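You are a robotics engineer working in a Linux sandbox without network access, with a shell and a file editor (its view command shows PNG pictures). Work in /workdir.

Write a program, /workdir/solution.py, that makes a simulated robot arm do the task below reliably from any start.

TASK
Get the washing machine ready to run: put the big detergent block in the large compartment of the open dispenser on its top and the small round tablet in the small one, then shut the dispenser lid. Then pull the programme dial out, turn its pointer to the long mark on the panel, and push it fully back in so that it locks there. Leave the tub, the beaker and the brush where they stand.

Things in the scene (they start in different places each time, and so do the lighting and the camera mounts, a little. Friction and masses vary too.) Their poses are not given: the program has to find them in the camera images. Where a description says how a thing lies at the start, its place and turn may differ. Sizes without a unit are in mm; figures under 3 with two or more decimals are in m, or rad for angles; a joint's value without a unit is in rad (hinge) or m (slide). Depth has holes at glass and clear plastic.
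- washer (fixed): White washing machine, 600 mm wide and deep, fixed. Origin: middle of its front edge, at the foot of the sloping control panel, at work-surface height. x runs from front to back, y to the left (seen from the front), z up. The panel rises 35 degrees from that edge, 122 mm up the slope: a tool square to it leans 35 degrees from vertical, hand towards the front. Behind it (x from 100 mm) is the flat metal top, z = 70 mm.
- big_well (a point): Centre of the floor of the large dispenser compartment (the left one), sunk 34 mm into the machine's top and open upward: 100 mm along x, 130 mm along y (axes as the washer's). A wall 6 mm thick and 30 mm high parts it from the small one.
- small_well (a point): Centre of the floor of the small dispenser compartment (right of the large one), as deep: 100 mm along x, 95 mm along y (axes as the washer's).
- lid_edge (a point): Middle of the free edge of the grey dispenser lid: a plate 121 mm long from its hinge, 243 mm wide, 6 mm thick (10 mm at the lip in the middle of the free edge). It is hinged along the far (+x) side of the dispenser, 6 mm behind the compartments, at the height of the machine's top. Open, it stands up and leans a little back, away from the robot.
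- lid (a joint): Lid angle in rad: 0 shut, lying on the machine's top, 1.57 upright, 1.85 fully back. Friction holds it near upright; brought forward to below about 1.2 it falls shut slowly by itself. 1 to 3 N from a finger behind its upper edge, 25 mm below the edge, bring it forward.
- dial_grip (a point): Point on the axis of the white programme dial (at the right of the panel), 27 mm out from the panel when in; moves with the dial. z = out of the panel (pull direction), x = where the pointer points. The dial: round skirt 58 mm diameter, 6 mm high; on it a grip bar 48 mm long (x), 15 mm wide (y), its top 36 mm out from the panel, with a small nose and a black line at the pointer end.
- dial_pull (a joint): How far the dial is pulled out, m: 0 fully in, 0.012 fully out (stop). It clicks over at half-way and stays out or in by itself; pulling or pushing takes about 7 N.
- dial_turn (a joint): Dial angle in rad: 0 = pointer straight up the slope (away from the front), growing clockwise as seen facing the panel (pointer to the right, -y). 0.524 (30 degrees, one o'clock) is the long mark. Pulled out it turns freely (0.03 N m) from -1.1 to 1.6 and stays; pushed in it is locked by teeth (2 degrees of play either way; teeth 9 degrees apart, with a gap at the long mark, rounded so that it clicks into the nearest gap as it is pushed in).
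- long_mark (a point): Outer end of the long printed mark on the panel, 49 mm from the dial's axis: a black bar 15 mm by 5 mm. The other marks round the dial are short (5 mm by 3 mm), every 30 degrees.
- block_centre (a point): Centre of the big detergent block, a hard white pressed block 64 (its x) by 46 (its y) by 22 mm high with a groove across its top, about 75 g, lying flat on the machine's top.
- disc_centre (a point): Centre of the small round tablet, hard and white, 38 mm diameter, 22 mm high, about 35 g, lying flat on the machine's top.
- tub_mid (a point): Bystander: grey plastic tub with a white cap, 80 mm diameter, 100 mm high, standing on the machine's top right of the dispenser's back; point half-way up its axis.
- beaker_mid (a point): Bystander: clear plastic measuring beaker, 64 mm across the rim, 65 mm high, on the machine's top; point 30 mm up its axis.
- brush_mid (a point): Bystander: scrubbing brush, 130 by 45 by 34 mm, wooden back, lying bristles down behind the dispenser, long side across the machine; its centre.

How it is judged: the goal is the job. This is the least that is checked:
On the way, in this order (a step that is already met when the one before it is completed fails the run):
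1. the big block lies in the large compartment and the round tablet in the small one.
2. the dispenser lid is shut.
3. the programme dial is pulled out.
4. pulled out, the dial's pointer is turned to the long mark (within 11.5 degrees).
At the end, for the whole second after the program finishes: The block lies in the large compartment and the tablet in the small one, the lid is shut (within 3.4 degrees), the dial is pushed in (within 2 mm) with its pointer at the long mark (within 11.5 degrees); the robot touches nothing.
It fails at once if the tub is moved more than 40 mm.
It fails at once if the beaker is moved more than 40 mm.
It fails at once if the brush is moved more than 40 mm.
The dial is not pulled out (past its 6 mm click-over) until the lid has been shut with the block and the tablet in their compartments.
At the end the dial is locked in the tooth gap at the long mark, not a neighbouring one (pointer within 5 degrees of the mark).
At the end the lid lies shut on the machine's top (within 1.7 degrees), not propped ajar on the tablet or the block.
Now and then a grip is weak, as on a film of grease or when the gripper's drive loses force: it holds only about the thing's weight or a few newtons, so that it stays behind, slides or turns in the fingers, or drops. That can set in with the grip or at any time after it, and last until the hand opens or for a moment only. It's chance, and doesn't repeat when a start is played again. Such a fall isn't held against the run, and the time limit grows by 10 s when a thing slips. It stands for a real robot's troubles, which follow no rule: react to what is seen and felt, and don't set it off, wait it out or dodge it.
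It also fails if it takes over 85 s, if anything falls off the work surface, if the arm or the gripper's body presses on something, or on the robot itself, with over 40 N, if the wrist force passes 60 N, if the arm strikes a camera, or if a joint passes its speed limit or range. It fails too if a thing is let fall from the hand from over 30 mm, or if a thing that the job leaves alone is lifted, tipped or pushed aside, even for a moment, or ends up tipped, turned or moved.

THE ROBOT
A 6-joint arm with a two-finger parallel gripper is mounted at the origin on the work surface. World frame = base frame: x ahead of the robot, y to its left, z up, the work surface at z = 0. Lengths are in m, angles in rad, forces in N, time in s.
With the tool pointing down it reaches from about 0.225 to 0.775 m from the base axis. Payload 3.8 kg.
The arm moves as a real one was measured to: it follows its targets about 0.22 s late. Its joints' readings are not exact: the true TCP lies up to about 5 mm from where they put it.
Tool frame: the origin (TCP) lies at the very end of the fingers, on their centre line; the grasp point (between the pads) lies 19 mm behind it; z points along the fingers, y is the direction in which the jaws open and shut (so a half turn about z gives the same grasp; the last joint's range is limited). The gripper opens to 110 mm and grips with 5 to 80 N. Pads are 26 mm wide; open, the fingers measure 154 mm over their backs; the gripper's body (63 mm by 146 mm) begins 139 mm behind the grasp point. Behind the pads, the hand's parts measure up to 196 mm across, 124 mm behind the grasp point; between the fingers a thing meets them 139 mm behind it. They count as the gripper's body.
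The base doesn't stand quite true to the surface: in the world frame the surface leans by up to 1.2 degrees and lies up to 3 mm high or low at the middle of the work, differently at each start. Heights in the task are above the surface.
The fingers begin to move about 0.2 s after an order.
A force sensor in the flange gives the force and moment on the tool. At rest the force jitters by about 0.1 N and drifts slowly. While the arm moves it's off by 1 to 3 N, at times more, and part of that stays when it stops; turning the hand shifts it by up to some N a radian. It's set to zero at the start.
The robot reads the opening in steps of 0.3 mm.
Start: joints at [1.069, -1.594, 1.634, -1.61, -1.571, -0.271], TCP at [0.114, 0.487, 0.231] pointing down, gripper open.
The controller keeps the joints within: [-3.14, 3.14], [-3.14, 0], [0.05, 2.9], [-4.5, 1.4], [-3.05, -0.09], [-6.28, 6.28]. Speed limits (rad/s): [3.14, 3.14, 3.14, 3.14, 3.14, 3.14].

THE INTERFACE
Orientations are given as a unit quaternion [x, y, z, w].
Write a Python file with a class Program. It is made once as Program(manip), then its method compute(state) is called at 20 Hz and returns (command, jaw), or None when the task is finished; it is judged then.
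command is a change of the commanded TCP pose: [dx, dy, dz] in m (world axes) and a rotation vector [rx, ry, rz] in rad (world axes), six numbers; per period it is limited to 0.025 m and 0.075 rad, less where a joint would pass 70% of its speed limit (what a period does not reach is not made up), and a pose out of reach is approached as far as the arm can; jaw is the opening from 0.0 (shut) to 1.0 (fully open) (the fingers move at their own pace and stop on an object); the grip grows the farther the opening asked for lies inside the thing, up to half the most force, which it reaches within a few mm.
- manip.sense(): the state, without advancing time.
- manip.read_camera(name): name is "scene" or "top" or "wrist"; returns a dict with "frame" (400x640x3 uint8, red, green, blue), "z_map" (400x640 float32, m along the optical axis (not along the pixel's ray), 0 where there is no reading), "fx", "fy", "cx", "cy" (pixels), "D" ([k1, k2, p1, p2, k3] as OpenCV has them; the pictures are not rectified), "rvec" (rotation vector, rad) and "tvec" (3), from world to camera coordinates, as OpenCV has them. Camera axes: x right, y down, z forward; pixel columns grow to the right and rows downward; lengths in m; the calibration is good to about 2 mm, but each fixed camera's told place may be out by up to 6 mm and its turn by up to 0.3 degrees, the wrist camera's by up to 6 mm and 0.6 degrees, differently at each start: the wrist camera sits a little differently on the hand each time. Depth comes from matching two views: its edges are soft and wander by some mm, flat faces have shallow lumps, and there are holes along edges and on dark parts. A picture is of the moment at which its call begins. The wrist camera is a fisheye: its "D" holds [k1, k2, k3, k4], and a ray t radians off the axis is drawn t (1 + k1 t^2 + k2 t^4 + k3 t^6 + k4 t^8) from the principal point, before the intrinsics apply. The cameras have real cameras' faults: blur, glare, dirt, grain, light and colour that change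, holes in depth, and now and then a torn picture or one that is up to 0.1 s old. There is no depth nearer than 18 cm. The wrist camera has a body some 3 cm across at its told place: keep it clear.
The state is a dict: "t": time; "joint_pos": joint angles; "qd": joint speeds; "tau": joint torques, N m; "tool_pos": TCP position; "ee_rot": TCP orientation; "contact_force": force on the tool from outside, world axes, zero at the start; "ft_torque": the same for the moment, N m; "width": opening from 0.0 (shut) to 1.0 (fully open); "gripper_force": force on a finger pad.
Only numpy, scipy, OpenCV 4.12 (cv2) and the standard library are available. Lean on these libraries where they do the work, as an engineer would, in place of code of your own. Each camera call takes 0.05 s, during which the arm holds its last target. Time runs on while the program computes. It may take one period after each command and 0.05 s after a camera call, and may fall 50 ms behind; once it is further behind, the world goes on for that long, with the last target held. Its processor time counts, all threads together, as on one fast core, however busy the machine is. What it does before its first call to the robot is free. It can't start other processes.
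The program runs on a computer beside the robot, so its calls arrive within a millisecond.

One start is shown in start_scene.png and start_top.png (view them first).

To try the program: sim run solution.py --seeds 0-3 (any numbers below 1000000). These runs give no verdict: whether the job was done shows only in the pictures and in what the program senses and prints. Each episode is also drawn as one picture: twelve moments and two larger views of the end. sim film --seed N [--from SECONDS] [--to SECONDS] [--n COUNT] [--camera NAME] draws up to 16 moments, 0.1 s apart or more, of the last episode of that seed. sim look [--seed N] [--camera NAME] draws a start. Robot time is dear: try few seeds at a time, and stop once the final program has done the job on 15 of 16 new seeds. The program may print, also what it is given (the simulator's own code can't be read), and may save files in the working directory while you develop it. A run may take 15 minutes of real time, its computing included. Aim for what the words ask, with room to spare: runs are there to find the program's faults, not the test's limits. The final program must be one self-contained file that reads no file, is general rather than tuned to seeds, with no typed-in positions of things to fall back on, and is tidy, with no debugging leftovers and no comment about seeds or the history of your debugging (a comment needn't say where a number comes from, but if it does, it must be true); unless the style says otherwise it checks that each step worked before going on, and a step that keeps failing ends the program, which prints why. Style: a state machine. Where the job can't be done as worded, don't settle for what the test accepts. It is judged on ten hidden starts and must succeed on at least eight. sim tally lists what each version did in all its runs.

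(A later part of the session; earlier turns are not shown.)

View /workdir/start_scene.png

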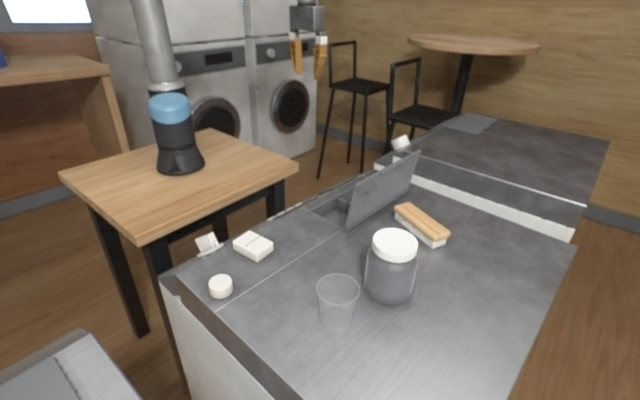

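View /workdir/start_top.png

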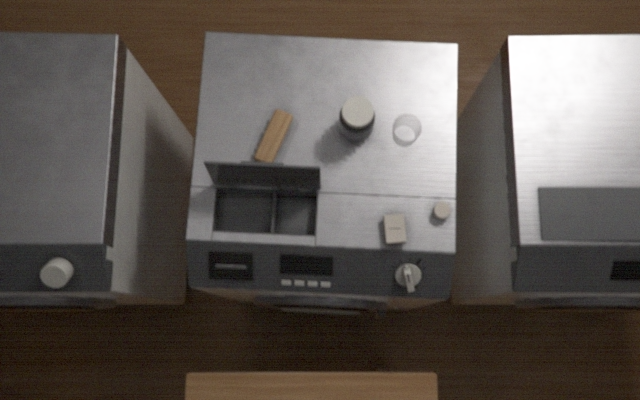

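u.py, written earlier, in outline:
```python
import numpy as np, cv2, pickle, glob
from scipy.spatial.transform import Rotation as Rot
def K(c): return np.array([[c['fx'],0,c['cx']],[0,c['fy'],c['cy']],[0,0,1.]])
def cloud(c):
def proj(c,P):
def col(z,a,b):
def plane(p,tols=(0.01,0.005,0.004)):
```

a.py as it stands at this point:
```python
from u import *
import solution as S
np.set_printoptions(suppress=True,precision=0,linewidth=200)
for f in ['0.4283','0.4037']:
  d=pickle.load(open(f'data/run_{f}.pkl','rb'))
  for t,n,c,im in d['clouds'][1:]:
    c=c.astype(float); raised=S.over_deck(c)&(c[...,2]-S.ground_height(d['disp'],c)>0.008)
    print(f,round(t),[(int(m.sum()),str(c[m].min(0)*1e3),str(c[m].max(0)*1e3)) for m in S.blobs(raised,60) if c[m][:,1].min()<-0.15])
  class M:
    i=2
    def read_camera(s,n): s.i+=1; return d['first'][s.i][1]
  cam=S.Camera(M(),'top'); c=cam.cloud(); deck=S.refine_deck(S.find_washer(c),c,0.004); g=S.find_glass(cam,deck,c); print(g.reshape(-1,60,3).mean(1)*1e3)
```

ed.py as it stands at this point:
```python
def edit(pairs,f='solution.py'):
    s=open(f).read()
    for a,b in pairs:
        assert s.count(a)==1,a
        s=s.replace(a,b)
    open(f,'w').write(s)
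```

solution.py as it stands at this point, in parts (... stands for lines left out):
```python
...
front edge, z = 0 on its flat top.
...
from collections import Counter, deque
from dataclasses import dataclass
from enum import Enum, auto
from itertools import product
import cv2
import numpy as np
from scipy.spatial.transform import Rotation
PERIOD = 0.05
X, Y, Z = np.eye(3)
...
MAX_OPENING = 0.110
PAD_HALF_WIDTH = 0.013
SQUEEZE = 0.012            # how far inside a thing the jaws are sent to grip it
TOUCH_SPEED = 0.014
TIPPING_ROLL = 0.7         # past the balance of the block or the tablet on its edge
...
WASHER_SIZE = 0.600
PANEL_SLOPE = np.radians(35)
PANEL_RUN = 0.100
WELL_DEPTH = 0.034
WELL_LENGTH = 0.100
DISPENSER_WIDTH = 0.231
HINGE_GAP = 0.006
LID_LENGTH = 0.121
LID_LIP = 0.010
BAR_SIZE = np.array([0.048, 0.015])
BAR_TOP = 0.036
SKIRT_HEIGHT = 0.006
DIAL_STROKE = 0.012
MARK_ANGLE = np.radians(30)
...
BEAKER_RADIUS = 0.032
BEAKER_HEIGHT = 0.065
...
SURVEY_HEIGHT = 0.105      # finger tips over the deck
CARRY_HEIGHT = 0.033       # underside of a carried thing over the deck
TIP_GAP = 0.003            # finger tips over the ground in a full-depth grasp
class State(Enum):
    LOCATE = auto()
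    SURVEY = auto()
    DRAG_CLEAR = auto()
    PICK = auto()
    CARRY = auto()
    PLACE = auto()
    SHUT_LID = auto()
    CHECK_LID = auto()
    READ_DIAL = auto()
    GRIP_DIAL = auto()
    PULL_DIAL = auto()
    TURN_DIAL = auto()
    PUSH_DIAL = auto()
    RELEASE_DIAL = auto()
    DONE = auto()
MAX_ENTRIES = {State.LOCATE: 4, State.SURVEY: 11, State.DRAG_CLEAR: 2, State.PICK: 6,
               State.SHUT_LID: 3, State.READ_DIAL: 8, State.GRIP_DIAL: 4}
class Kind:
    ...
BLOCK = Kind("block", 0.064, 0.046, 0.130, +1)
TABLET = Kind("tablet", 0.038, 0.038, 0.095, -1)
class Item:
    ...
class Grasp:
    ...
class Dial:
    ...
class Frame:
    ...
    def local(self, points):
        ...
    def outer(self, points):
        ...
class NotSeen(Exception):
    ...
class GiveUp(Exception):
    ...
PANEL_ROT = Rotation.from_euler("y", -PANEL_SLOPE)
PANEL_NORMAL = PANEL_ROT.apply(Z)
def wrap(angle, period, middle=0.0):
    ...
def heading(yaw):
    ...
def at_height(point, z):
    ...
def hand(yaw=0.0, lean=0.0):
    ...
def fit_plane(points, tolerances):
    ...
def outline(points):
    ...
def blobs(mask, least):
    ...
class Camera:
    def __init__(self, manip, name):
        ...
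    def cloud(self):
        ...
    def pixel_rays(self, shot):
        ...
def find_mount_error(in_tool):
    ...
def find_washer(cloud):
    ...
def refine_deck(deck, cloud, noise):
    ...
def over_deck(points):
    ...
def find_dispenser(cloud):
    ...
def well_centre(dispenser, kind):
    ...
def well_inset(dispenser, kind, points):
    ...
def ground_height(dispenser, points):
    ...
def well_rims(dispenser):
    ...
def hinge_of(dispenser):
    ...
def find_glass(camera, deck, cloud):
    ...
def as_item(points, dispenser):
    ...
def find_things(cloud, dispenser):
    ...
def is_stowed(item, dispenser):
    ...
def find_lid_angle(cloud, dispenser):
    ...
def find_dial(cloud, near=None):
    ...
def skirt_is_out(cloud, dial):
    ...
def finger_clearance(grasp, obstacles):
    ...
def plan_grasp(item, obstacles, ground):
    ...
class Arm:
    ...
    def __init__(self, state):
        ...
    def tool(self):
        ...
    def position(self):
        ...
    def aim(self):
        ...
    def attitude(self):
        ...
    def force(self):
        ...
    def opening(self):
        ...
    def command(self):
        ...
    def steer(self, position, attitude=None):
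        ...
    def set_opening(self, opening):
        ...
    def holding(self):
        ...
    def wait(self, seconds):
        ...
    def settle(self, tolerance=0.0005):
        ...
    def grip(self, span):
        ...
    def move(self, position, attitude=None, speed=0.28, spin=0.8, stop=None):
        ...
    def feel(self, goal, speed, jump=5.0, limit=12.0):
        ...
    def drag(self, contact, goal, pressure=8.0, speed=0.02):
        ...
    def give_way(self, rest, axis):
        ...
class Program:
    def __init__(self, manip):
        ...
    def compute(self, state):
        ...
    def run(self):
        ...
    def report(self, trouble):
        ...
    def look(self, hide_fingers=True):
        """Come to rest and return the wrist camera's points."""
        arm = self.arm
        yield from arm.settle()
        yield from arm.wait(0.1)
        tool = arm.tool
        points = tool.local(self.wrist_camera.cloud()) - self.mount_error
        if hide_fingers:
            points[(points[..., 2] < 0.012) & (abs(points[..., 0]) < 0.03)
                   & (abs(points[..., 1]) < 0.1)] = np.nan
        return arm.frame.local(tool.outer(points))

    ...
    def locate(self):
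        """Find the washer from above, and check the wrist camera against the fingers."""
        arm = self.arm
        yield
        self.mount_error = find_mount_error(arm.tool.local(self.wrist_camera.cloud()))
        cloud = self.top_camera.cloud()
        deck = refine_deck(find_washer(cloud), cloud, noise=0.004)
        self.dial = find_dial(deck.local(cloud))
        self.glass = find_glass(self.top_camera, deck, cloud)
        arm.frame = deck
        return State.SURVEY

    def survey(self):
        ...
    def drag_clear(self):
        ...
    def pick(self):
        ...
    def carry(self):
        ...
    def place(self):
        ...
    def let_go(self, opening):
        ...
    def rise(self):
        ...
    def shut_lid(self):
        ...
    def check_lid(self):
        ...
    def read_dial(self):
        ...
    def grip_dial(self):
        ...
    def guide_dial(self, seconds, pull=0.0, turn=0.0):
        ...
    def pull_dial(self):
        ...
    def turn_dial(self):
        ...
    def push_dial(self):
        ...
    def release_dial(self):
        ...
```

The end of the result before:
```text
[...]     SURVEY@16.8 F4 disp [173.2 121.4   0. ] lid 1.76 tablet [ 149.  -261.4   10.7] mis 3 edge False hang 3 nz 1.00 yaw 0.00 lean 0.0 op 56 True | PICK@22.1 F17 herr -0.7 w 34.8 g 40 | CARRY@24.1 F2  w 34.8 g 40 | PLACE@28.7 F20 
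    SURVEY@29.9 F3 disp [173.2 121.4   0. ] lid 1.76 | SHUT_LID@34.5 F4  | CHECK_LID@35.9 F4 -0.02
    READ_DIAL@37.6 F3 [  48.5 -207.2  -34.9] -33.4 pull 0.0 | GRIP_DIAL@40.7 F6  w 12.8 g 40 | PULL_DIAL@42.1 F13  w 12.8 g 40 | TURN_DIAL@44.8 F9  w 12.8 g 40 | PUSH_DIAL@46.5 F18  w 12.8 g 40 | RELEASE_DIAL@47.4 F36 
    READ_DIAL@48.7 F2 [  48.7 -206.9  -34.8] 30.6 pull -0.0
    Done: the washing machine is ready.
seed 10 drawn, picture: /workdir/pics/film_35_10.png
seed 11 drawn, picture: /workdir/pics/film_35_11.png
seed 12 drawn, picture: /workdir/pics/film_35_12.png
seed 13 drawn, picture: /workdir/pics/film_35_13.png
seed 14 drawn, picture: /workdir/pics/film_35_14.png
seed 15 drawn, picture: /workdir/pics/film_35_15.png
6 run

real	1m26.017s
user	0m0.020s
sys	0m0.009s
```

```bash
cd /workdir; cat > a.py <<'E'
from u import *
import solution as S
np.set_printoptions(suppress=True,precision=1,linewidth=200)
for f in ['0.4066','0.3939']:
  d=pickle.load(open(f'data/run_{f}.pkl','rb')); L=d['log']
  i0=[i for i,l in enumerate(L) if l['s']=='PULL_DIAL'][0]; i1=[i for i,l in enumerate(L) if l['s']=='RELEASE_DIAL'][0]
  for i in list(range(i0-14,i1-8,7))+list(range(i1-8,i1+7)):
    l=L[i]; print(round(l['t'],2),l['s'],S.PANEL_ROT.inv().apply(l['pos']-d['foot'])*1e3,S.PANEL_ROT.inv().apply(l['f']),round(l['gripper_force'],1))
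E
python3 a.py
```

View /workdir/pics/film_35_11.png

```text
39.11 GRIP_DIAL [ 0.  -0.1 16.8] [-4.4  1.   1.2] 0.0
39.46 GRIP_DIAL [ 0.  -0.1 15.2] [-6.6  8.   6.8] 6.2
39.81 PULL_DIAL [-0.2  0.5 14.9] [-8.1  9.  11.9] 40.0
40.16 PULL_DIAL [-0.4  0.7 15.4] [-5.7  2.3 -7.7] 40.0
40.51 PULL_DIAL [-0.4  0.7 19.1] [-5.8  4.  -4.1] 40.0
40.86 PULL_DIAL [-0.4  0.6 24.2] [-6.9  5.   3.2] 40.0
41.21 PULL_DIAL [-0.4  0.6 26.7] [-7.   5.4  5.6] 40.0
41.56 PULL_DIAL [-0.4  0.6 26.9] [-7.2  5.2  5.8] 40.0
41.91 TURN_DIAL [-0.4  0.6 26.9] [-7.2  5.3  6. ] 40.0
42.41 TURN_DIAL [-0.4  0.6 26.9] [-7.3  6.   5.8] 40.0
42.76 TURN_DIAL [-0.3  0.6 27. ] [-8.   6.1  6.6] 40.0
43.11 TURN_DIAL [-0.4  0.6 27. ] [-7.3  5.1  5.2] 40.0
43.46 TURN_DIAL [-0.4  0.5 27. ] [-7.7  4.6  4. ] 40.0
43.81 TURN_DIAL [-0.4  0.5 27. ] [-6.5  5.6  4.1] 40.0
44.16 TURN_DIAL [-0.4  0.5 27. ] [-6.5  5.6  3.2] 40.0
44.51 PUSH_DIAL [-0.3  0.6 26.5] [-7.4  6.5  7. ] 40.0
44.86 PUSH_DIAL [-0.4  0.6 24. ] [-6.7  5.1  4.4] 40.0
45.21 PUSH_DIAL [-0.4  0.6 21.1] [-6.6  4.5  0.9] 40.0
45.56 PUSH_DIAL [-0.4  0.7 18.3] [-5.2  2.9 -3.2] 40.0
45.71 PUSH_DIAL [-0.4  0.7 17.1] [-5.3  2.  -4.3] 40.0
45.76 PUSH_DIAL [-0.4  0.7 16.7] [-5.6  3.2 -4.4] 40.0
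45.81 PUSH_DIAL [-0.4  0.7 16.3] [-4.6  3.  -5.3] 40.0
45.86 PUSH_DIAL [-0.4  0.7 15.9] [-4.5  2.9 -5.6] 40.0
45.91 PUSH_DIAL [-0.4  0.7 15.4] [-4.2  2.6 -5.7] 40.0
45.96 PUSH_DIAL [-0.4  0.7 15.1] [-5.5  4.4  3.6] 40.0
46.01 PUSH_DIAL [-0.3  0.6 14.8] [-7.7  8.3 14.9] 40.0
46.06 PUSH_DIAL [-0.2  0.4 14.5] [-9.6 11.7 26.2] 40.0
46.11 RELEASE_DIAL [-0.2  0.4 14.3] [-10.7  14.2  35.5] 40.0
46.16 RELEASE_DIAL [-0.1  0.3 14.2] [-11.5  14.6  36.9] 40.0
46.21 RELEASE_DIAL [-0.2  0.3 14.4] [-10.3  11.9  26.9] 40.0
46.26 RELEASE_DIAL [-0.3  0.4 14.7] [-8.5  9.  16.3] 40.0
46.31 RELEASE_DIAL [-0.3  0.5 14.9] [-7.2  6.2  7.8] 40.0
46.36 RELEASE_DIAL [-0.2  0.5 15.1] [-4.9  2.8  1.1] 0.0
46.41 RELEASE_DIAL [-0.2  0.4 15.2] [-5.1  2.8  0.6] 0.0
39.1 GRIP_DIAL [ 0.2 -0.6 19.1] [ 1.2  1.5 -0.6] 0.0
39.45 GRIP_DIAL [ 0.3 -0.6 17.4] [-2.6  6.7  5.3] 5.8
39.8 PULL_DIAL [-0.2 -0.1 17.2] [-5.4  9.3 12.7] 40.0
40.15 PULL_DIAL [-0.4  0.  17.7] [  0.7   2.1 -10.1] 40.0
40.5 PULL_DIAL [-0.4  0.  21.5] [-0.   2.3 -6.1] 40.0
40.85 PULL_DIAL [-0.4  0.  26.5] [-2.1  4.6  0.9] 40.0
41.2 PULL_DIAL [-0.3  0.  29. ] [-2.5  4.7  3.5] 40.0
41.7 TURN_DIAL [-0.3  0.  29.2] [-1.8  3.7  2.2] 40.0
42.05 TURN_DIAL [-0.3 -0.  29.2] [-1.6  3.6 -0.1] 40.0
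42.4 TURN_DIAL [-0.3 -0.1 29.3] [-0.8  3.3 -0.1] 40.0
42.75 TURN_DIAL [-0.2 -0.2 29.3] [ 1.1  2.  -3.5] 40.0
43.1 TURN_DIAL [-0.2 -0.3 29.3] [ 2.3  1.9 -5.1] 40.0
43.45 TURN_DIAL [-0.3 -0.3 29.3] [ 2.5  0.8 -4.9] 40.0
43.8 TURN_DIAL [-0.3 -0.4 29.3] [ 3.8  0.1 -5.3] 40.0
44.15 PUSH_DIAL [-0.3 -0.4 29.3] [ 3.7 -0.3 -4.9] 40.0
44.5 PUSH_DIAL [-0.3 -0.4 28.2] [0.9 1.7 3.5] 40.0
44.85 PUSH_DIAL [-0.3 -0.4 25.5] [2.5 1.4 1. ] 40.0
45.2 PUSH_DIAL [-0.3 -0.4 22.7] [ 2.4  1.  -3. ] 40.0
45.55 PUSH_DIAL [-0.3 -0.4 19.8] [ 3.7 -0.8 -6.1] 40.0
45.6 PUSH_DIAL [-0.3 -0.4 19.4] [ 3.4 -1.  -6.7] 40.0
45.65 PUSH_DIAL [-0.3 -0.4 19. ] [ 3.3 -0.7 -7.3] 40.0
45.7 PUSH_DIAL [-0.4 -0.4 18.6] [ 3.  -0.8 -7.8] 40.0
45.75 PUSH_DIAL [-0.4 -0.4 18.2] [ 2.8 -1.5 -8.2] 40.0
45.8 PUSH_DIAL [-0.4 -0.4 17.8] [ 3.9 -0.5 -8.1] 40.0
45.85 PUSH_DIAL [-0.4 -0.4 17.4] [ 3.6 -0.8 -7.5] 40.0
45.9 PUSH_DIAL [-0.3 -0.5 17.1] [-1.4  4.  14.8] 40.0
45.95 RELEASE_DIAL [-0.2 -0.6 16.8] [-3.6  6.1 25.9] 40.0
46.0 RELEASE_DIAL [-0.1 -0.6 16.7] [-3.8  7.4 28.4] 40.0
46.05 RELEASE_DIAL [-0.2 -0.6 16.9] [-1.5  4.9 15.5] 40.0
46.1 RELEASE_DIAL [-0.2 -0.5 17.2] [ 2.   1.1 -0.5] 40.0
46.15 RELEASE_DIAL [-0.4 -0.5 17.4] [ 4.1 -0.2 -8.2] 40.0
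46.2 RELEASE_DIAL [-0.3 -0.4 17.6] [ 4.6  1.9 -1.5] 0.0
46.25 RELEASE_DIAL [-0.2 -0.4 17.8] [ 4.5  1.5 -1.1] 0.0
```

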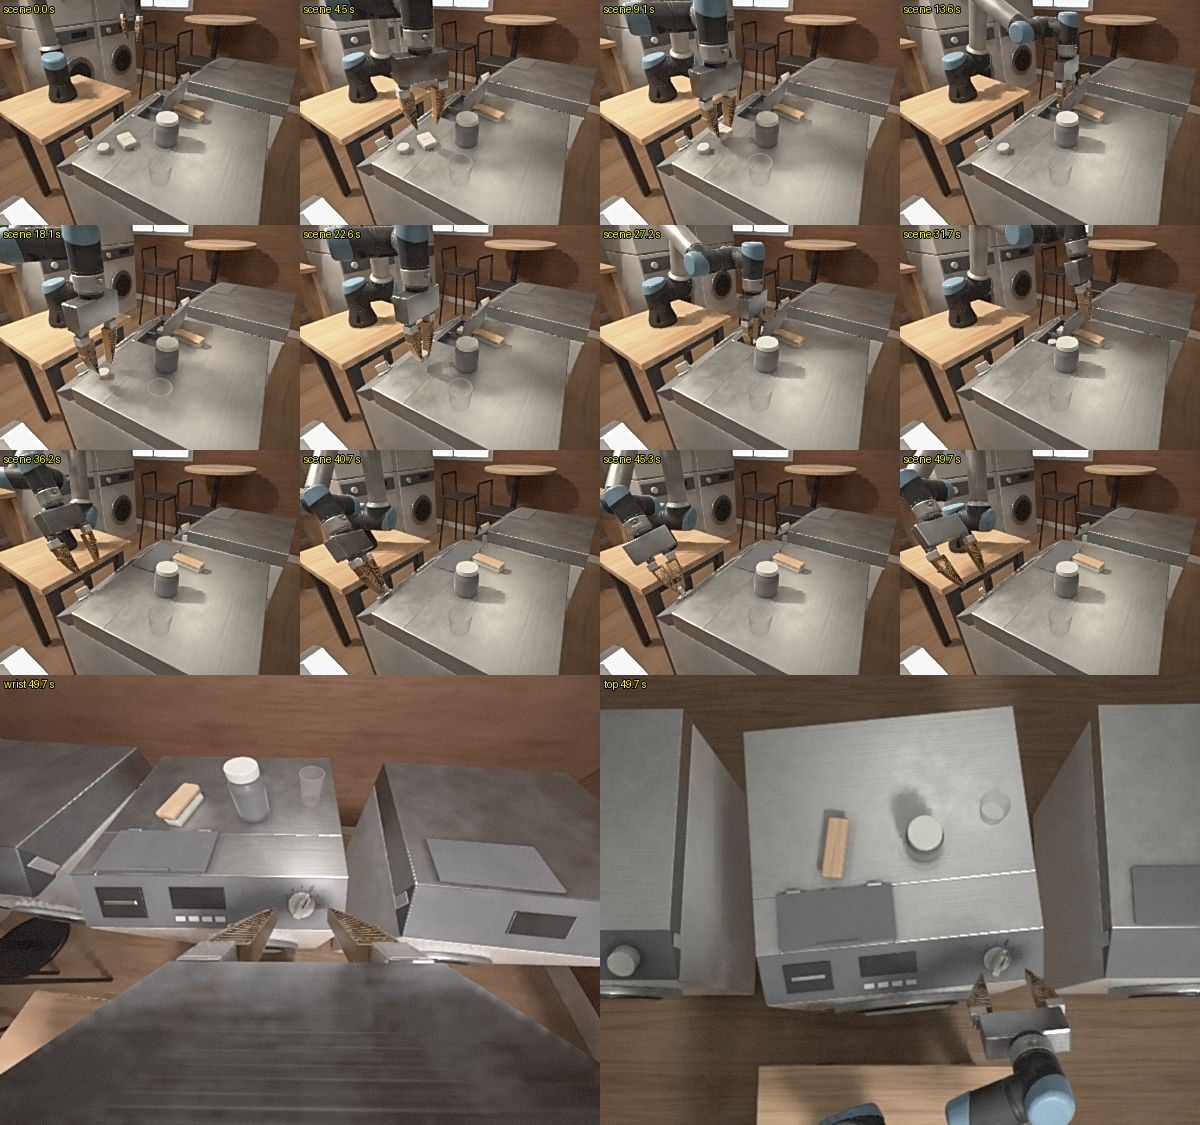

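```bash
cd /workdir; python3 - <<'E'
from ed import edit
edit([('''        arm = self.arm
        goal = arm.aim - (DIAL_STROKE + 0.012) * PANEL_NORMAL
        if (yield from arm.feel(goal, 0.008, jump=np.inf, limit=13.0)) is None:
''','''        """Push the dial past its click-over, then slowly on to its stop."""
        arm = self.arm
        start, stroke = arm.aim, -DIAL_STROKE * PANEL_NORMAL
        contact = yield from arm.feel(start + 0.7 * stroke, 0.012, jump=np.inf, limit=18.0)
        if contact is None:
            contact = yield from arm.feel(start + 2 * stroke, 0.006, jump=10.0, limit=18.0)
        if contact is None:
''')])
E
cat > dialtail.py <<'E'

_Dev=Program
class Program(_Dev):
    n=0; k=0
    def pull_dial(s):
        s.n+=1
        if s.n==1:
            s.arm.set_opening(0.016); yield from s.arm.wait(0.5)
        return (yield from _Base.pull_dial(s))
    def turn_dial(s):
        s.k+=1
        if s.k==1: s.dial.angle+=np.radians(6.5)
        return (yield from _Base.turn_dial(s))
E
cat solution.py devtail.py dialtail.py > dial.py; sim run dial.py --seeds 16
```

```bash
cd /workdir; sed -n 595,900p solution.py; awk 'length>110' solution.py
```

```text
seed 16: ran (67.1 s, 0.15 s of it while the program computed)
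  peaks (forces smoothed over 0.04 s; joint_speed as a share of its limit): {'wrist_N': 19.96, 'joint_speed': 0.55}
  printed:
    LOCATE@0.1 F0 mount [4.6 0.5 0. ] glass 60 id 0.3893
    SURVEY@3.0 F6 disp [173.6 129.1   0. ] lid 1.73 block [ 197.3 -139.6   10.7] mis 2 edge False hang 3 nz 1.00 yaw 0.55 lean 0.0 op 64 True | PICK@8.1 F14 herr -2.9 w 43.7 g 40 | CARRY@10.9 F4  w 43.7 g 40 | PLACE@15.4 F19 
    SURVEY@16.8 F3 disp [173.6 129.1   0. ] lid 1.73 tablet [ 187.6 -224.1   10.7] mis 4 edge False hang 3 nz 1.00 yaw 0.00 lean 0.0 op 56 True | PICK@22.1 F13 herr -2.8 w 34.5 g 16 | CARRY@24.0 F4  w 32.4 g 40 | PLACE@28.3 F15 
    SURVEY@29.5 F3 disp [173.6 129.1   0. ] lid 1.73 | SHUT_LID@34.1 F3  | CHECK_LID@35.4 F3 -0.01
    42.3 s: the dial did not come out
    READ_DIAL@37.2 F5 [  49.  -198.8  -35.2] -33.2 pull -0.2 | GRIP_DIAL@40.2 F12  w 12.2 g 40 | PULL_DIAL@42.3 F15  w 15.9 g 1 | RELEASE_DIAL@43.2 F3 
    44.6 s: the dial was left at -33 degrees, -0 mm out
    READ_DIAL@44.6 F3 [  48.8 -199.   -35.3] -32.7 pull -0.2 | GRIP_DIAL@47.6 F14  w 12.2 g 40 | PULL_DIAL@49.7 F21  w 12.2 g 40 | TURN_DIAL@52.2 F7  w 12.2 g 40 | PUSH_DIAL@54.0 F10  w 12.2 g 40 | RELEASE_DIAL@54.9 F24 
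    56.0 s: the dial was left at 23 degrees, -0 mm out
    READ_DIAL@56.0 F3 [  48.7 -198.7  -35.4] 23.1 pull -0.1 | GRIP_DIAL@58.9 F4  w 12.2 g 40 | PULL_DIAL@60.3 F11  w 12.2 g 40 | TURN_DIAL@61.5 F6  w 12.2 g 40 | PUSH_DIAL@63.4 F10  w 12.2 g 40 | RELEASE_DIAL@64.3 F24 
    READ_DIAL@65.6 F3 [  48.8 -199.   -35.3] 30.1 pull -0.2
    Done: the washing machine is ready.
seed 16 drawn, picture: /workdir/pics/film_36_16.png
1 run
```

```text
    def give_way(self, rest, axis):
        """One period's sideways step that eases the force across the axis."""
        force = self.force - rest
        force -= (force @ axis) * axis
        size = np.linalg.norm(force)
        return force / max(size, 1e-6) * np.clip(size - 4.0, 0.0, 25.0) * 0.0003 * PERIOD


# ----------------------------------------------------------- state machine

class Program:
    def __init__(self, manip):
        self.top_camera = Camera(manip, "top")
        self.wrist_camera = Camera(manip, "wrist")
        self.arm = None
        self.machine = self.run()
        self.trouble = "no progress"
        self.blind_looks = 0       # looks in a row that did not show what was needed
        self.mount_error = None
        self.height_error = 0.0    # ground as felt less ground as seen
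        self.glass = None
        self.dispenser = None
        self.lid_angle = None
        self.dial = None
        self.item = None
        self.grasp = None
        self.rest_force = None

    def compute(self, state):
        if self.arm is None:
            self.arm = Arm(state)
        self.arm.state = state
        try:
            next(self.machine)
        except StopIteration:
            return None
        return self.arm.command()

    def run(self):
        state, entries = State.LOCATE, Counter()
        try:
            while state is not State.DONE:
                entries[state] += 1
                if entries[state] > MAX_ENTRIES.get(state, np.inf):
                    raise GiveUp(f"{state.name} was tried too often: {self.trouble}")
                try:
                    state = yield from getattr(self, state.name.lower())()
                    self.blind_looks = 0
                except NotSeen as reason:
                    self.blind_looks += 1
                    self.report(str(reason))
            print("Done: the washing machine is ready.")
        except GiveUp as reason:
            print(f"Giving up: {reason}")
        yield from self.arm.settle()

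    def report(self, trouble):
        self.trouble = trouble
        print(f"{self.arm.state['t']:.1f} s: {trouble}")

    def look(self, hide_fingers=True):
        """Come to rest and return the wrist camera's points."""
        arm = self.arm
        yield from arm.settle()
        yield from arm.wait(0.1)
        tool = arm.tool
        points = tool.local(self.wrist_camera.cloud()) - self.mount_error
        if hide_fingers:
            points[(points[..., 2] < 0.012) & (abs(points[..., 0]) < 0.03)
                   & (abs(points[..., 1]) < 0.1)] = np.nan
        return arm.frame.local(tool.outer(points))

    # The dispenser

    def locate(self):
        """Find the washer from above, and check the wrist camera against the fingers."""
        arm = self.arm
        yield
        self.mount_error = find_mount_error(arm.tool.local(self.wrist_camera.cloud()))
        cloud = self.top_camera.cloud()
        deck = refine_deck(find_washer(cloud), cloud, noise=0.004)
        self.dial = find_dial(deck.local(cloud))
        self.glass = find_glass(self.top_camera, deck, cloud)
        arm.frame = deck
        return State.SURVEY

    def survey(self):
        """Look over the deck and choose what is still to be put in."""
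        arm = self.arm
        shift = (0.0, 0.07, -0.07)[self.blind_looks % 3]
        arm.set_opening(0.07)
        yield from arm.move(np.array([PANEL_RUN - 0.03, shift, SURVEY_HEIGHT]), hand())
        cloud = yield from self.look()
        if self.dispenser is None:
            in_world = arm.frame.outer(cloud)
            arm.frame = refine_deck(arm.frame, in_world, noise=0.002)
            cloud = arm.frame.local(in_world)
            self.dispenser = find_dispenser(cloud)
        self.lid_angle = find_lid_angle(cloud, self.dispenser)
        if self.lid_angle < 1.0:
            raise GiveUp("the lid fell shut before the dispenser was seen filled")
        items, clutter = find_things(cloud, self.dispenser)
        waiting = [item for item in items.values() if not is_stowed(item, self.dispenser)]
        if not waiting:
            return State.SHUT_LID

        plans = []
        for item in waiting:
            others = [other.points for other in items.values() if other is not item]
            obstacles = np.vstack([clutter, self.glass, well_rims(self.dispenser), *others])
            grasp = plan_grasp(item, obstacles, float(ground_height(self.dispenser, item.centre)))
            room = min(finger_clearance(grasp, obstacles), 0.008)
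            plans.append(((item.centre[2] < 0.004, room, item.kind is BLOCK), item, grasp))
        # First whatever fell into the dispenser, then the one with more room round it.
        (_, room, _), self.item, self.grasp = max(plans, key=lambda plan: plan[0])
        if room < 0.002 and self.item.top < -0.004:
            return State.DRAG_CLEAR
        return State.PICK

    def drag_clear(self):
        """Press on a thing that lies against a wall of the wrong compartment; slide it to the middle."""
        arm, item = self.arm, self.item
        self.report(f"the {item.kind.name} lies against a wall of the wrong compartment")
        arm.set_opening(0.0)
        yield from arm.move(at_height(item.centre, 0.05), hand())
        yield from arm.move(at_height(item.centre, 0.004 + self.height_error))
        contact = yield from arm.feel(item.centre + self.height_error * Z, TOUCH_SPEED)
        if contact is not None:
            middle = well_centre(self.dispenser, TABLET if item.kind is BLOCK else BLOCK)
            yield from arm.drag(contact, middle)
        yield from self.rise()
        return State.SURVEY

    def pick(self):
        arm, grasp, name = self.arm, self.grasp, self.item.kind.name
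        attitude = hand(grasp.yaw, grasp.lean)
        down = attitude.apply(Z)
        arm.set_opening(grasp.opening)
        yield from arm.move(grasp.position - down * (SURVEY_HEIGHT - grasp.position[2]), attitude)
        yield from arm.move(grasp.position - down * (max(self.item.top, 0.0) + 0.008 - grasp.position[2]))
        goal = grasp.position + (-0.014 if grasp.to_ground else self.height_error) * Z
        contact = yield from arm.feel(goal, TOUCH_SPEED)
        if contact is not None:
            error = contact[2] + TIP_GAP - grasp.position[2]
            if contact[2] - self.height_error > self.item.top - 0.006:
                self.report(f"the fingers did not get down round the {name}")
                yield from self.rise()
                return State.SURVEY
            if grasp.to_ground and grasp.position[2] > 0:
                self.height_error = error
            yield from arm.move(contact + (TIP_GAP if grasp.to_ground else 0.001) * Z)
        if not (yield from arm.grip(grasp.span)):
            self.report(f"the {name} was not gripped")
            yield from self.let_go(grasp.opening)
            return State.SURVEY
        return State.CARRY

    def carry(self):
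        """Lift the thing, bring it into line with the dispenser, then over its compartment."""
        arm, kind = self.arm, self.item.kind
        height = CARRY_HEIGHT + self.grasp.hang + self.height_error
        above = at_height(well_centre(self.dispenser, kind), height)
        lifted = at_height(arm.aim, height)
        in_line = np.array([above[0], lifted[1], height])
        for position, attitude in ((lifted, None), (in_line, None), (in_line, hand()), (above, None)):
            if not (yield from arm.move(position, attitude, 0.22, stop=lambda: not arm.holding())):
                self.report(f"the {kind.name} slipped out of the fingers")
                yield from self.rise()
                return State.SURVEY
        return State.PLACE

    def place(self):
        """Lower the thing until it is felt to stand, and let go; one held on edge is tipped over."""
        arm, name = self.arm, self.item.kind.name
        landing = self.height_error - WELL_DEPTH + self.grasp.hang
        if self.item.on_edge:
            yield from arm.move(arm.aim - 0.015 * Y, Rotation.from_euler("x", -TIPPING_ROLL) * hand())
        yield from arm.settle(0.003)
        yield from arm.move(at_height(arm.aim, landing + 0.03), speed=0.08)
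        contact = yield from arm.feel(at_height(arm.aim, landing - 0.011), TOUCH_SPEED)
        if not arm.holding():
            self.report(f"the {name} slipped out of the fingers")
        elif contact is None:
            self.report(f"the floor of the {name}'s compartment was not felt")
        yield from self.let_go(self.grasp.span + 0.006)
        return State.SURVEY

    def let_go(self, opening):
        self.arm.set_opening(opening)
        yield from self.arm.wait(0.45)
        yield from self.rise()

    def rise(self):
        """Draw the fingers back along their length until they are well over the deck."""
        arm = self.arm
        down = arm.attitude.apply(Z)
        yield from arm.move(arm.aim + down * (0.075 - arm.aim[2]) / down[2])

    def shut_lid(self):
        """Reach behind the lid's upper edge and draw it forward until it falls by itself."""
        arm, hinge = self.arm, hinge_of(self.dispenser)
        edge = hinge + LID_LENGTH * np.array([-np.cos(self.lid_angle), 0.0, np.sin(self.lid_angle)])
        behind = edge + (LID_LIP + PAD_HALF_WIDTH + 0.02) * X
        over, attitude = LID_LENGTH + 0.03, hand(lean=0.25)
        arm.set_opening(0.0)
        yield from arm.move(at_height(self.dispenser - 0.04 * X, over), attitude)
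        yield from arm.move(at_height(behind, over))
        yield from arm.move(behind - 0.028 * Z, speed=0.1)
        yield from arm.feel(at_height(hinge - 0.045 * X, arm.aim[2]), 0.07, jump=12.0, limit=15.0)
        yield from arm.move(at_height(arm.aim, over))
        return State.CHECK_LID

    def check_lid(self):
        """Watch the lid until it lies shut or has stopped falling."""
        arm = self.arm
        arm.set_opening(0.08)
        yield from arm.move(at_height(self.dispenser - 0.1 * X - 0.08 * Y, SURVEY_HEIGHT), hand())
        previous = np.inf
        for _ in range(12):
            try:
                self.lid_angle = find_lid_angle((yield from self.look()), self.dispenser)
            except NotSeen as reason:
                self.report(str(reason))
                continue
            if self.lid_angle < np.radians(1.4):
                return State.READ_DIAL
            if self.lid_angle > previous - 0.003 and self.lid_angle > 0.9:
                self.report("the lid stayed open")
                return State.SHUT_LID
            previous = self.lid_angle
        raise GiveUp(f"the lid does not shut; it was last seen at {np.degrees(self.lid_angle):.1f} degrees")

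    # The dial

    def read_dial(self):
        """Look square at the dial; the job is done if it is in, at the long mark."""
        arm = self.arm
        arm.set_opening(0.085)
        view = self.dial.foot + 0.075 * PANEL_NORMAL - PANEL_ROT.apply(X) * 0.015 * (self.blind_looks % 3)
        yield from arm.move(view, hand(lean=PANEL_SLOPE))
        self.dial = find_dial((yield from self.look()), near=self.dial.foot)
        if abs(self.dial.angle - MARK_ANGLE) < np.radians(4) and self.dial.pull < 0.0015:
            return State.DONE
        if self.rest_force is not None:
            self.report(f"the dial was left at {np.degrees(self.dial.angle):.0f} degrees, "
                        f"{1000 * self.dial.pull:.0f} mm out")
        return State.GRIP_DIAL

    def grip_dial(self):
        arm, dial = self.arm, self.dial
        bar_top = dial.foot + (BAR_TOP + dial.pull + self.height_error) * PANEL_NORMAL
        arm.set_opening(0.04)
        yield from arm.move(bar_top + 0.008 * PANEL_NORMAL, hand(-dial.angle, PANEL_SLOPE))
        if (yield from arm.feel(bar_top - 0.023 * PANEL_NORMAL, 0.035)) is not None:
            self.report("the fingers met something on the way round the dial's bar")
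            return State.RELEASE_DIAL
        self.rest_force = arm.force
        if not (yield from arm.grip(BAR_SIZE[1])):
            self.report("the dial's bar was not gripped")
            return State.RELEASE_DIAL
        return State.PULL_DIAL

    def guide_dial(self, seconds, pull=0.0, turn=0.0):
        """Move the held dial along and about its axis, giving way to sideways force."""
        arm = self.arm
        steps = int(np.ceil(seconds / PERIOD))
        for share in np.diff((1 - np.cos(np.linspace(0, np.pi, steps + 1))) / 2):
            if (self.rest_force - arm.force) @ PANEL_NORMAL > 22.0:
                pull = 0.0
            arm.steer(arm.aim + share * pull * PANEL_NORMAL + arm.give_way(self.rest_force, PANEL_NORMAL),
                      Rotation.from_rotvec(-share * turn * PANEL_NORMAL) * arm.attitude)
            yield

    def pull_dial(self):
        """Pull the dial to its stop, and see by its skirt that it came."""
        yield from self.guide_dial(1.2, pull=max(DIAL_STROKE - max(self.dial.pull, 0.0), 0.0))
        if not skirt_is_out((yield from self.look(hide_fingers=False)), self.dial):
            self.report("the dial did not come out")
            return State.RELEASE_DIAL
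        return State.TURN_DIAL

    def turn_dial(self):
        """Turn to the long mark; a bar that lagged behind would hold the jaws apart."""
        arm = self.arm
        turn = MARK_ANGLE - self.dial.angle
        yield from self.guide_dial(0.4 + abs(turn) / 0.7, turn=turn)
        yield from self.guide_dial(0.45)
        if not arm.holding() or arm.opening > BAR_SIZE[1] + 0.001:
            self.report("the dial's bar turned in the fingers")
            return State.RELEASE_DIAL
        return State.PUSH_DIAL

    def push_dial(self):
        """Push the dial past its click-over, then slowly on to its stop."""
        arm = self.arm
        start, stroke = arm.aim, -DIAL_STROKE * PANEL_NORMAL
        contact = yield from arm.feel(start + 0.7 * stroke, 0.012, jump=np.inf, limit=18.0)
        if contact is None:
            contact = yield from arm.feel(start + 2 * stroke, 0.006, jump=10.0, limit=18.0)
        if contact is None:
            self.report("the dial's inner stop was not felt")
        return State.RELEASE_DIAL

    def release_dial(self):
        arm = self.arm
        arm.set_opening(0.04)
```

```bash
cd /workdir; sim run solution.py --seeds 100-107
```

```text
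seed 100: ran (49.01 s, 0.06 s of it while the program computed)
  peaks (forces smoothed over 0.04 s; joint_speed as a share of its limit): {'wrist_N': 18.84, 'joint_speed': 0.5}
  printed:
    Done: the washing machine is ready.
seed 101: ran (48.05 s)
  peaks (forces smoothed over 0.04 s; joint_speed as a share of its limit): {'wrist_N': 22.84, 'joint_speed': 0.49}
  printed:
    Done: the washing machine is ready.
seed 102: ran (48.2 s)
  peaks (forces smoothed over 0.04 s; joint_speed as a share of its limit): {'wrist_N': 19.46, 'joint_speed': 0.53}
  printed:
    Done: the washing machine is ready.
seed 103: ran (49.5 s)
  peaks (forces smoothed over 0.04 s; joint_speed as a share of its limit): {'wrist_N': 20.99, 'joint_speed': 0.51}
  printed:
    Done: the washing machine is ready.
seed 104: ran (49.1 s, 0.05 s of it while the program computed)
  peaks (forces smoothed over 0.04 s; joint_speed as a share of its limit): {'wrist_N': 21.08, 'joint_speed': 0.5}
  printed:
    Done: the washing machine is ready.
seed 105: ran (48.1 s)
  peaks (forces smoothed over 0.04 s; joint_speed as a share of its limit): {'wrist_N': 22.96, 'joint_speed': 0.52}
  printed:
    Done: the washing machine is ready.
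seed 106: ran (51.55 s, 0.05 s of it while the program computed)
  peaks (forces smoothed over 0.04 s; joint_speed as a share of its limit): {'wrist_N': 22.46, 'joint_speed': 0.57}
  printed:
    Done: the washing machine is ready.
seed 107: ran (49.5 s, 0.05 s of it while the program computed)
  peaks (forces smoothed over 0.04 s; joint_speed as a share of its limit): {'wrist_N': 19.42, 'joint_speed': 0.45}
  printed:
    Done: the washing machine is ready.
seed 100 drawn, picture: /workdir/pics/film_44_100.png
seed 101 drawn, picture: /workdir/pics/film_44_101.png
seed 102 drawn, picture: /workdir/pics/film_44_102.png
seed 103 drawn, picture: /workdir/pics/film_44_103.png
seed 104 drawn, picture: /workdir/pics/film_44_104.png
seed 105 drawn, picture: /workdir/pics/film_44_105.png
seed 106 drawn, picture: /workdir/pics/film_44_106.png
seed 107 drawn, picture: /workdir/pics/film_44_107.png
8 run
```

```bash
cd /workdir; sim run solution.py --seeds 108-115 | grep -v drawn; sim tally; python3 -c "
import cv2,numpy as np,glob
I=[]
for s in range(100,116):
    im=cv2.imread(glob.glob(f'pics/film_*_{s}.png')[0])[675:,680:1130].copy(); cv2.putText(im,str(s),(5,440),0,0.8,(0,255,255),2); I.append(im)
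cv2.imwrite('m.png',np.vstack([np.hstack(I[i:i+4]) for i in range(0,16,4)]))"
```

View /workdir/m.png

```text
seed 108: ran (48.7 s, 0.05 s of it while the program computed)
  peaks (forces smoothed over 0.04 s; joint_speed as a share of its limit): {'wrist_N': 20.56, 'joint_speed': 0.5}
  printed:
    Done: the washing machine is ready.
seed 109: ran (50.31 s, 0.06 s of it while the program computed)
  peaks (forces smoothed over 0.04 s; joint_speed as a share of its limit): {'wrist_N': 22.27, 'joint_speed': 0.55}
  printed:
    Done: the washing machine is ready.
seed 110: ran (50.1 s, 0.05 s of it while the program computed)
  peaks (forces smoothed over 0.04 s; joint_speed as a share of its limit): {'wrist_N': 16.1, 'joint_speed': 0.49}
  printed:
    Done: the washing machine is ready.
seed 111: ran (48.56 s, 0.06 s of it while the program computed)
  peaks (forces smoothed over 0.04 s; joint_speed as a share of its limit): {'wrist_N': 24.24, 'joint_speed': 0.48}
  printed:
    Done: the washing machine is ready.
seed 112: ran (48.05 s)
  peaks (forces smoothed over 0.04 s; joint_speed as a share of its limit): {'wrist_N': 19.38, 'joint_speed': 0.47}
  printed:
    Done: the washing machine is ready.
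seed 113: ran (49.35 s)
  peaks (forces smoothed over 0.04 s; joint_speed as a share of its limit): {'wrist_N': 23.95, 'joint_speed': 0.56}
  printed:
    Done: the washing machine is ready.
seed 114: ran (49.05 s)
  peaks (forces smoothed over 0.04 s; joint_speed as a share of its limit): {'wrist_N': 19.38, 'joint_speed': 0.47}
  printed:
    Done: the washing machine is ready.
seed 115: ran (48.65 s, 0.05 s of it while the program computed)
  peaks (forces smoothed over 0.04 s; joint_speed as a share of its limit): {'wrist_N': 19.43, 'joint_speed': 0.49}
  printed:
    Done: the washing machine is ready.
8 run
version 1, probe0.py: 6 runs, on seeds 1-6; peak wrist force 0 N, highest fall 0 mm, largest shift of a thing to be left alone 0 mm
version 2, probe1.py: 3 runs, on seeds 2-4; peak wrist force 24 N, highest fall 0 mm, largest shift of a thing to be left alone 0 mm
version 3, dev.py: 2 runs, on seeds 2-3; peak wrist force 30 N, highest fall 0 mm, largest shift of a thing to be left alone 0 mm
version 4, dev.py: 4 runs, on seeds 4-7; peak wrist force 36 N, highest fall 0 mm, largest shift of a thing to be left alone 0 mm
version 5, drop.py: 6 runs, on seeds 2-7; peak wrist force 72 N, highest fall 38 mm, largest shift of a thing to be left alone 0 mm
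version 6, drop.py: 2 runs, on seeds 4-5; peak wrist force 16 N, highest fall 38 mm, largest shift of a thing to be left alone 0 mm
version 7, drop.py: 3 runs, on seeds 2-4; peak wrist force 1 N, highest fall 0 mm, largest shift of a thing to be left alone 0 mm
version 8, drop.py: 3 runs, on seeds 2-4; peak wrist force 22 N, highest fall 31 mm, largest shift of a thing to be left alone 0 mm
version 9, dev.py: 6 runs, on seeds 10-15; peak wrist force 36 N, highest fall 0 mm, largest shift of a thing to be left alone 0 mm
version 10, dial.py: 1 runs, on seeds 16; peak wrist force 20 N, highest fall 0 mm, largest shift of a thing to be left alone 0 mm
version 11, solution.py as it stands: 16 runs, on seeds 100-115; peak wrist force 24 N, highest fall 0 mm, largest shift of a thing to be left alone 0 mm
```

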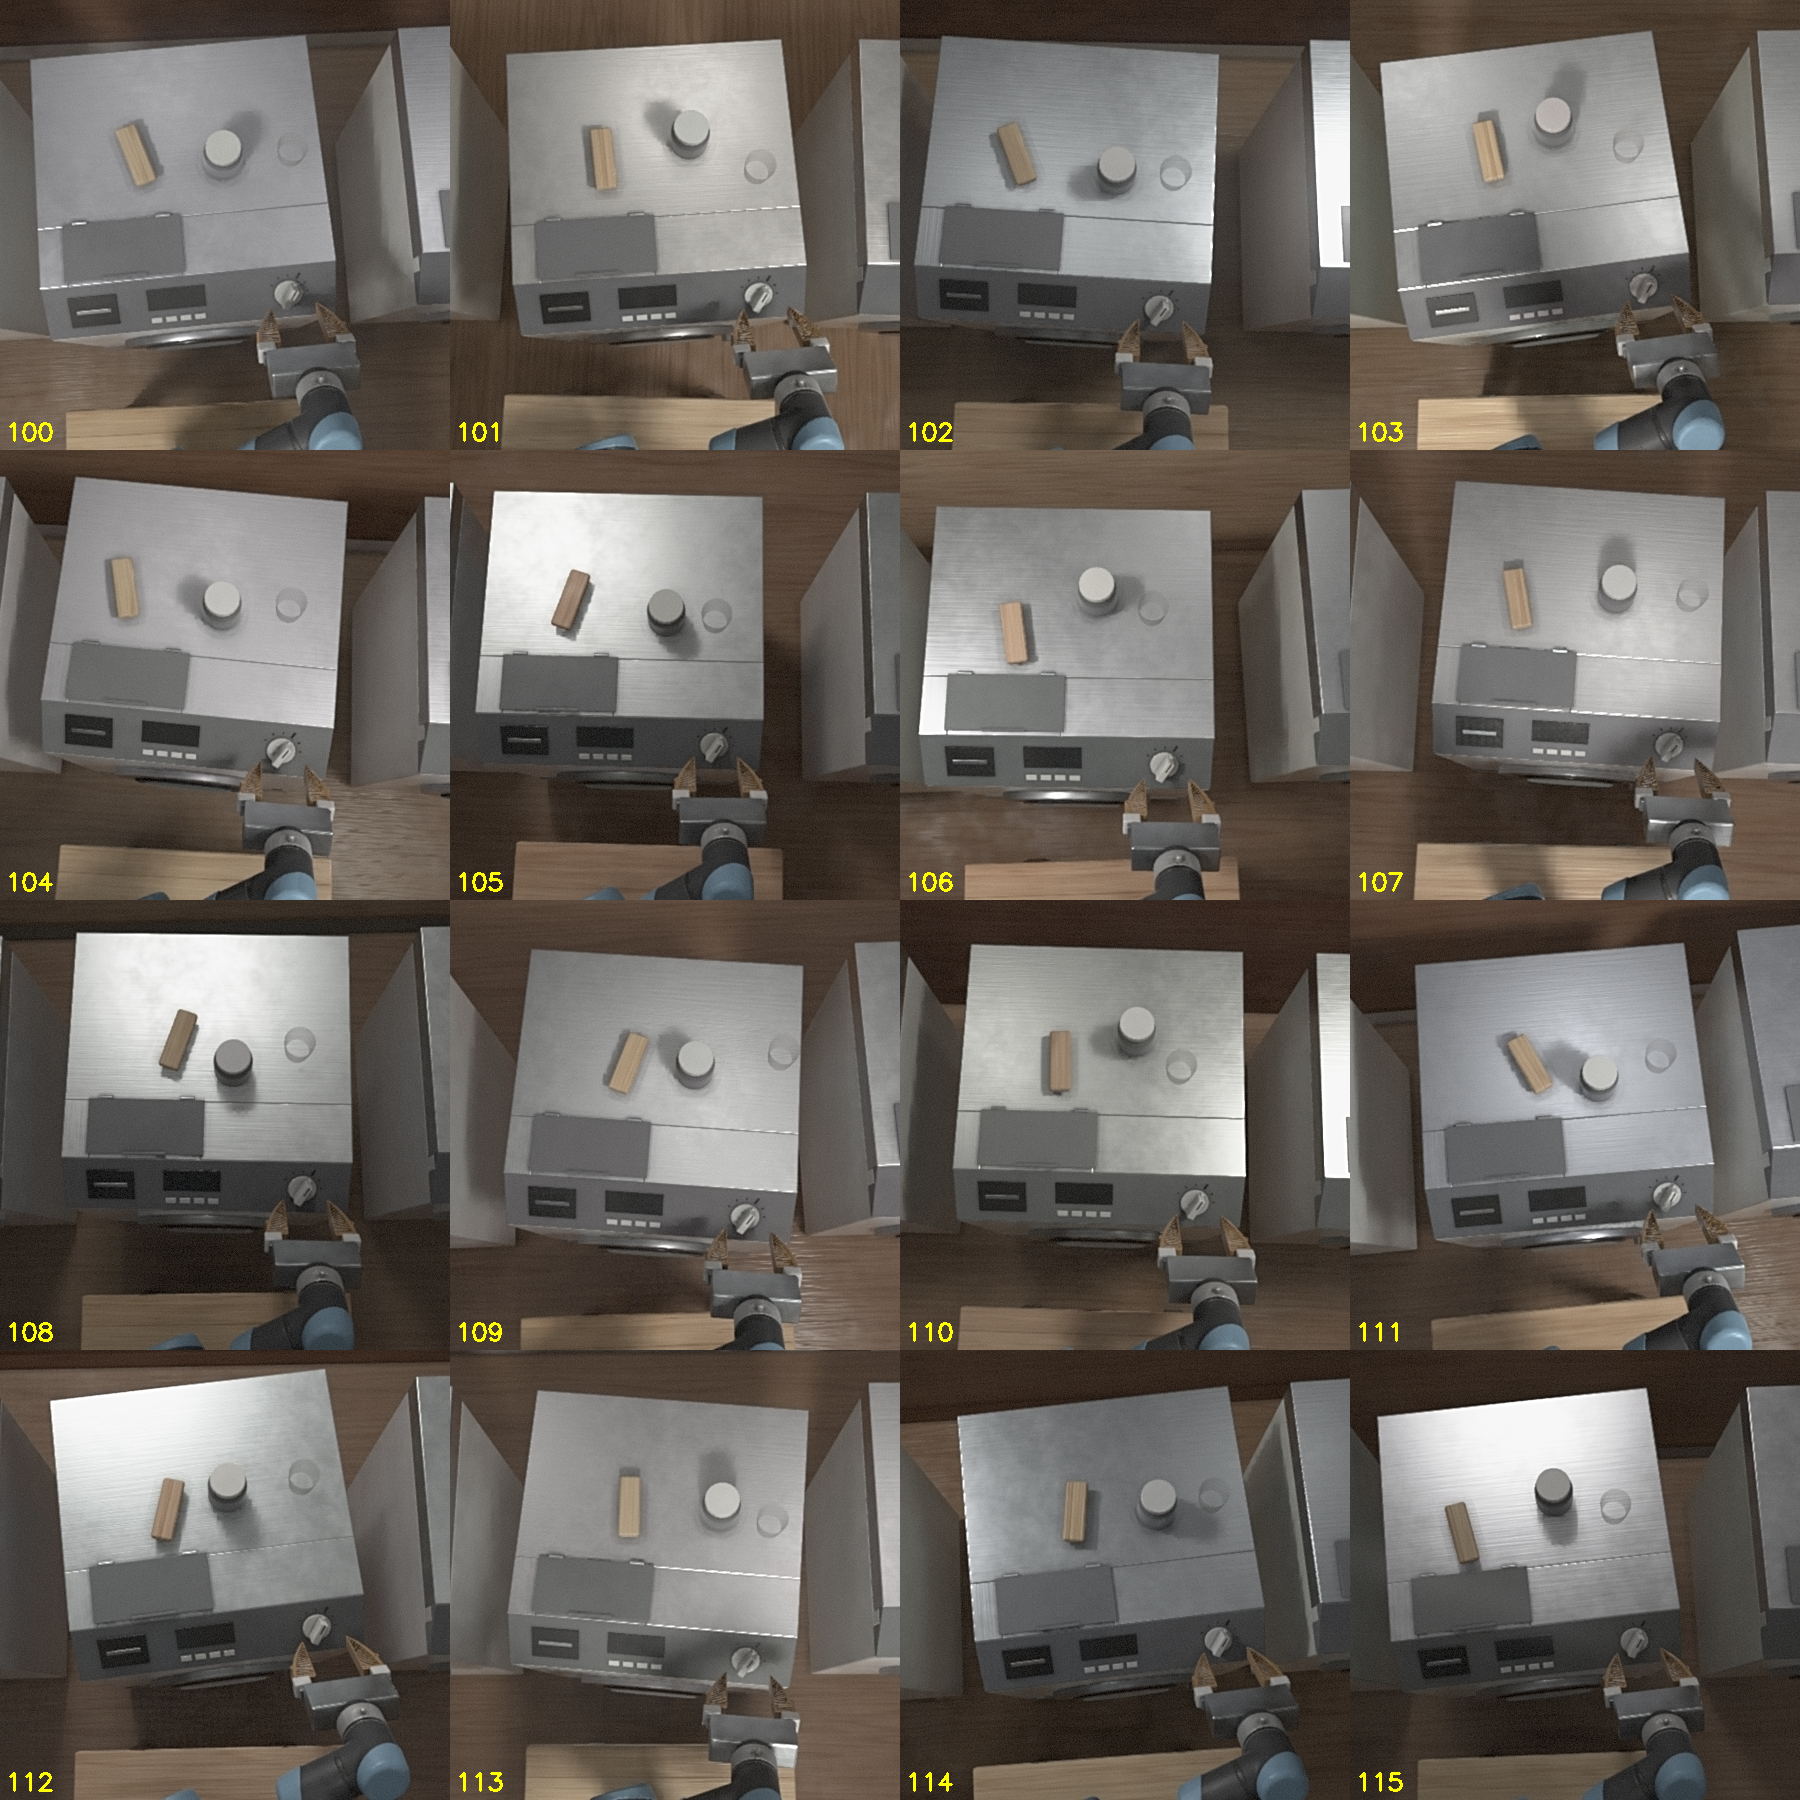

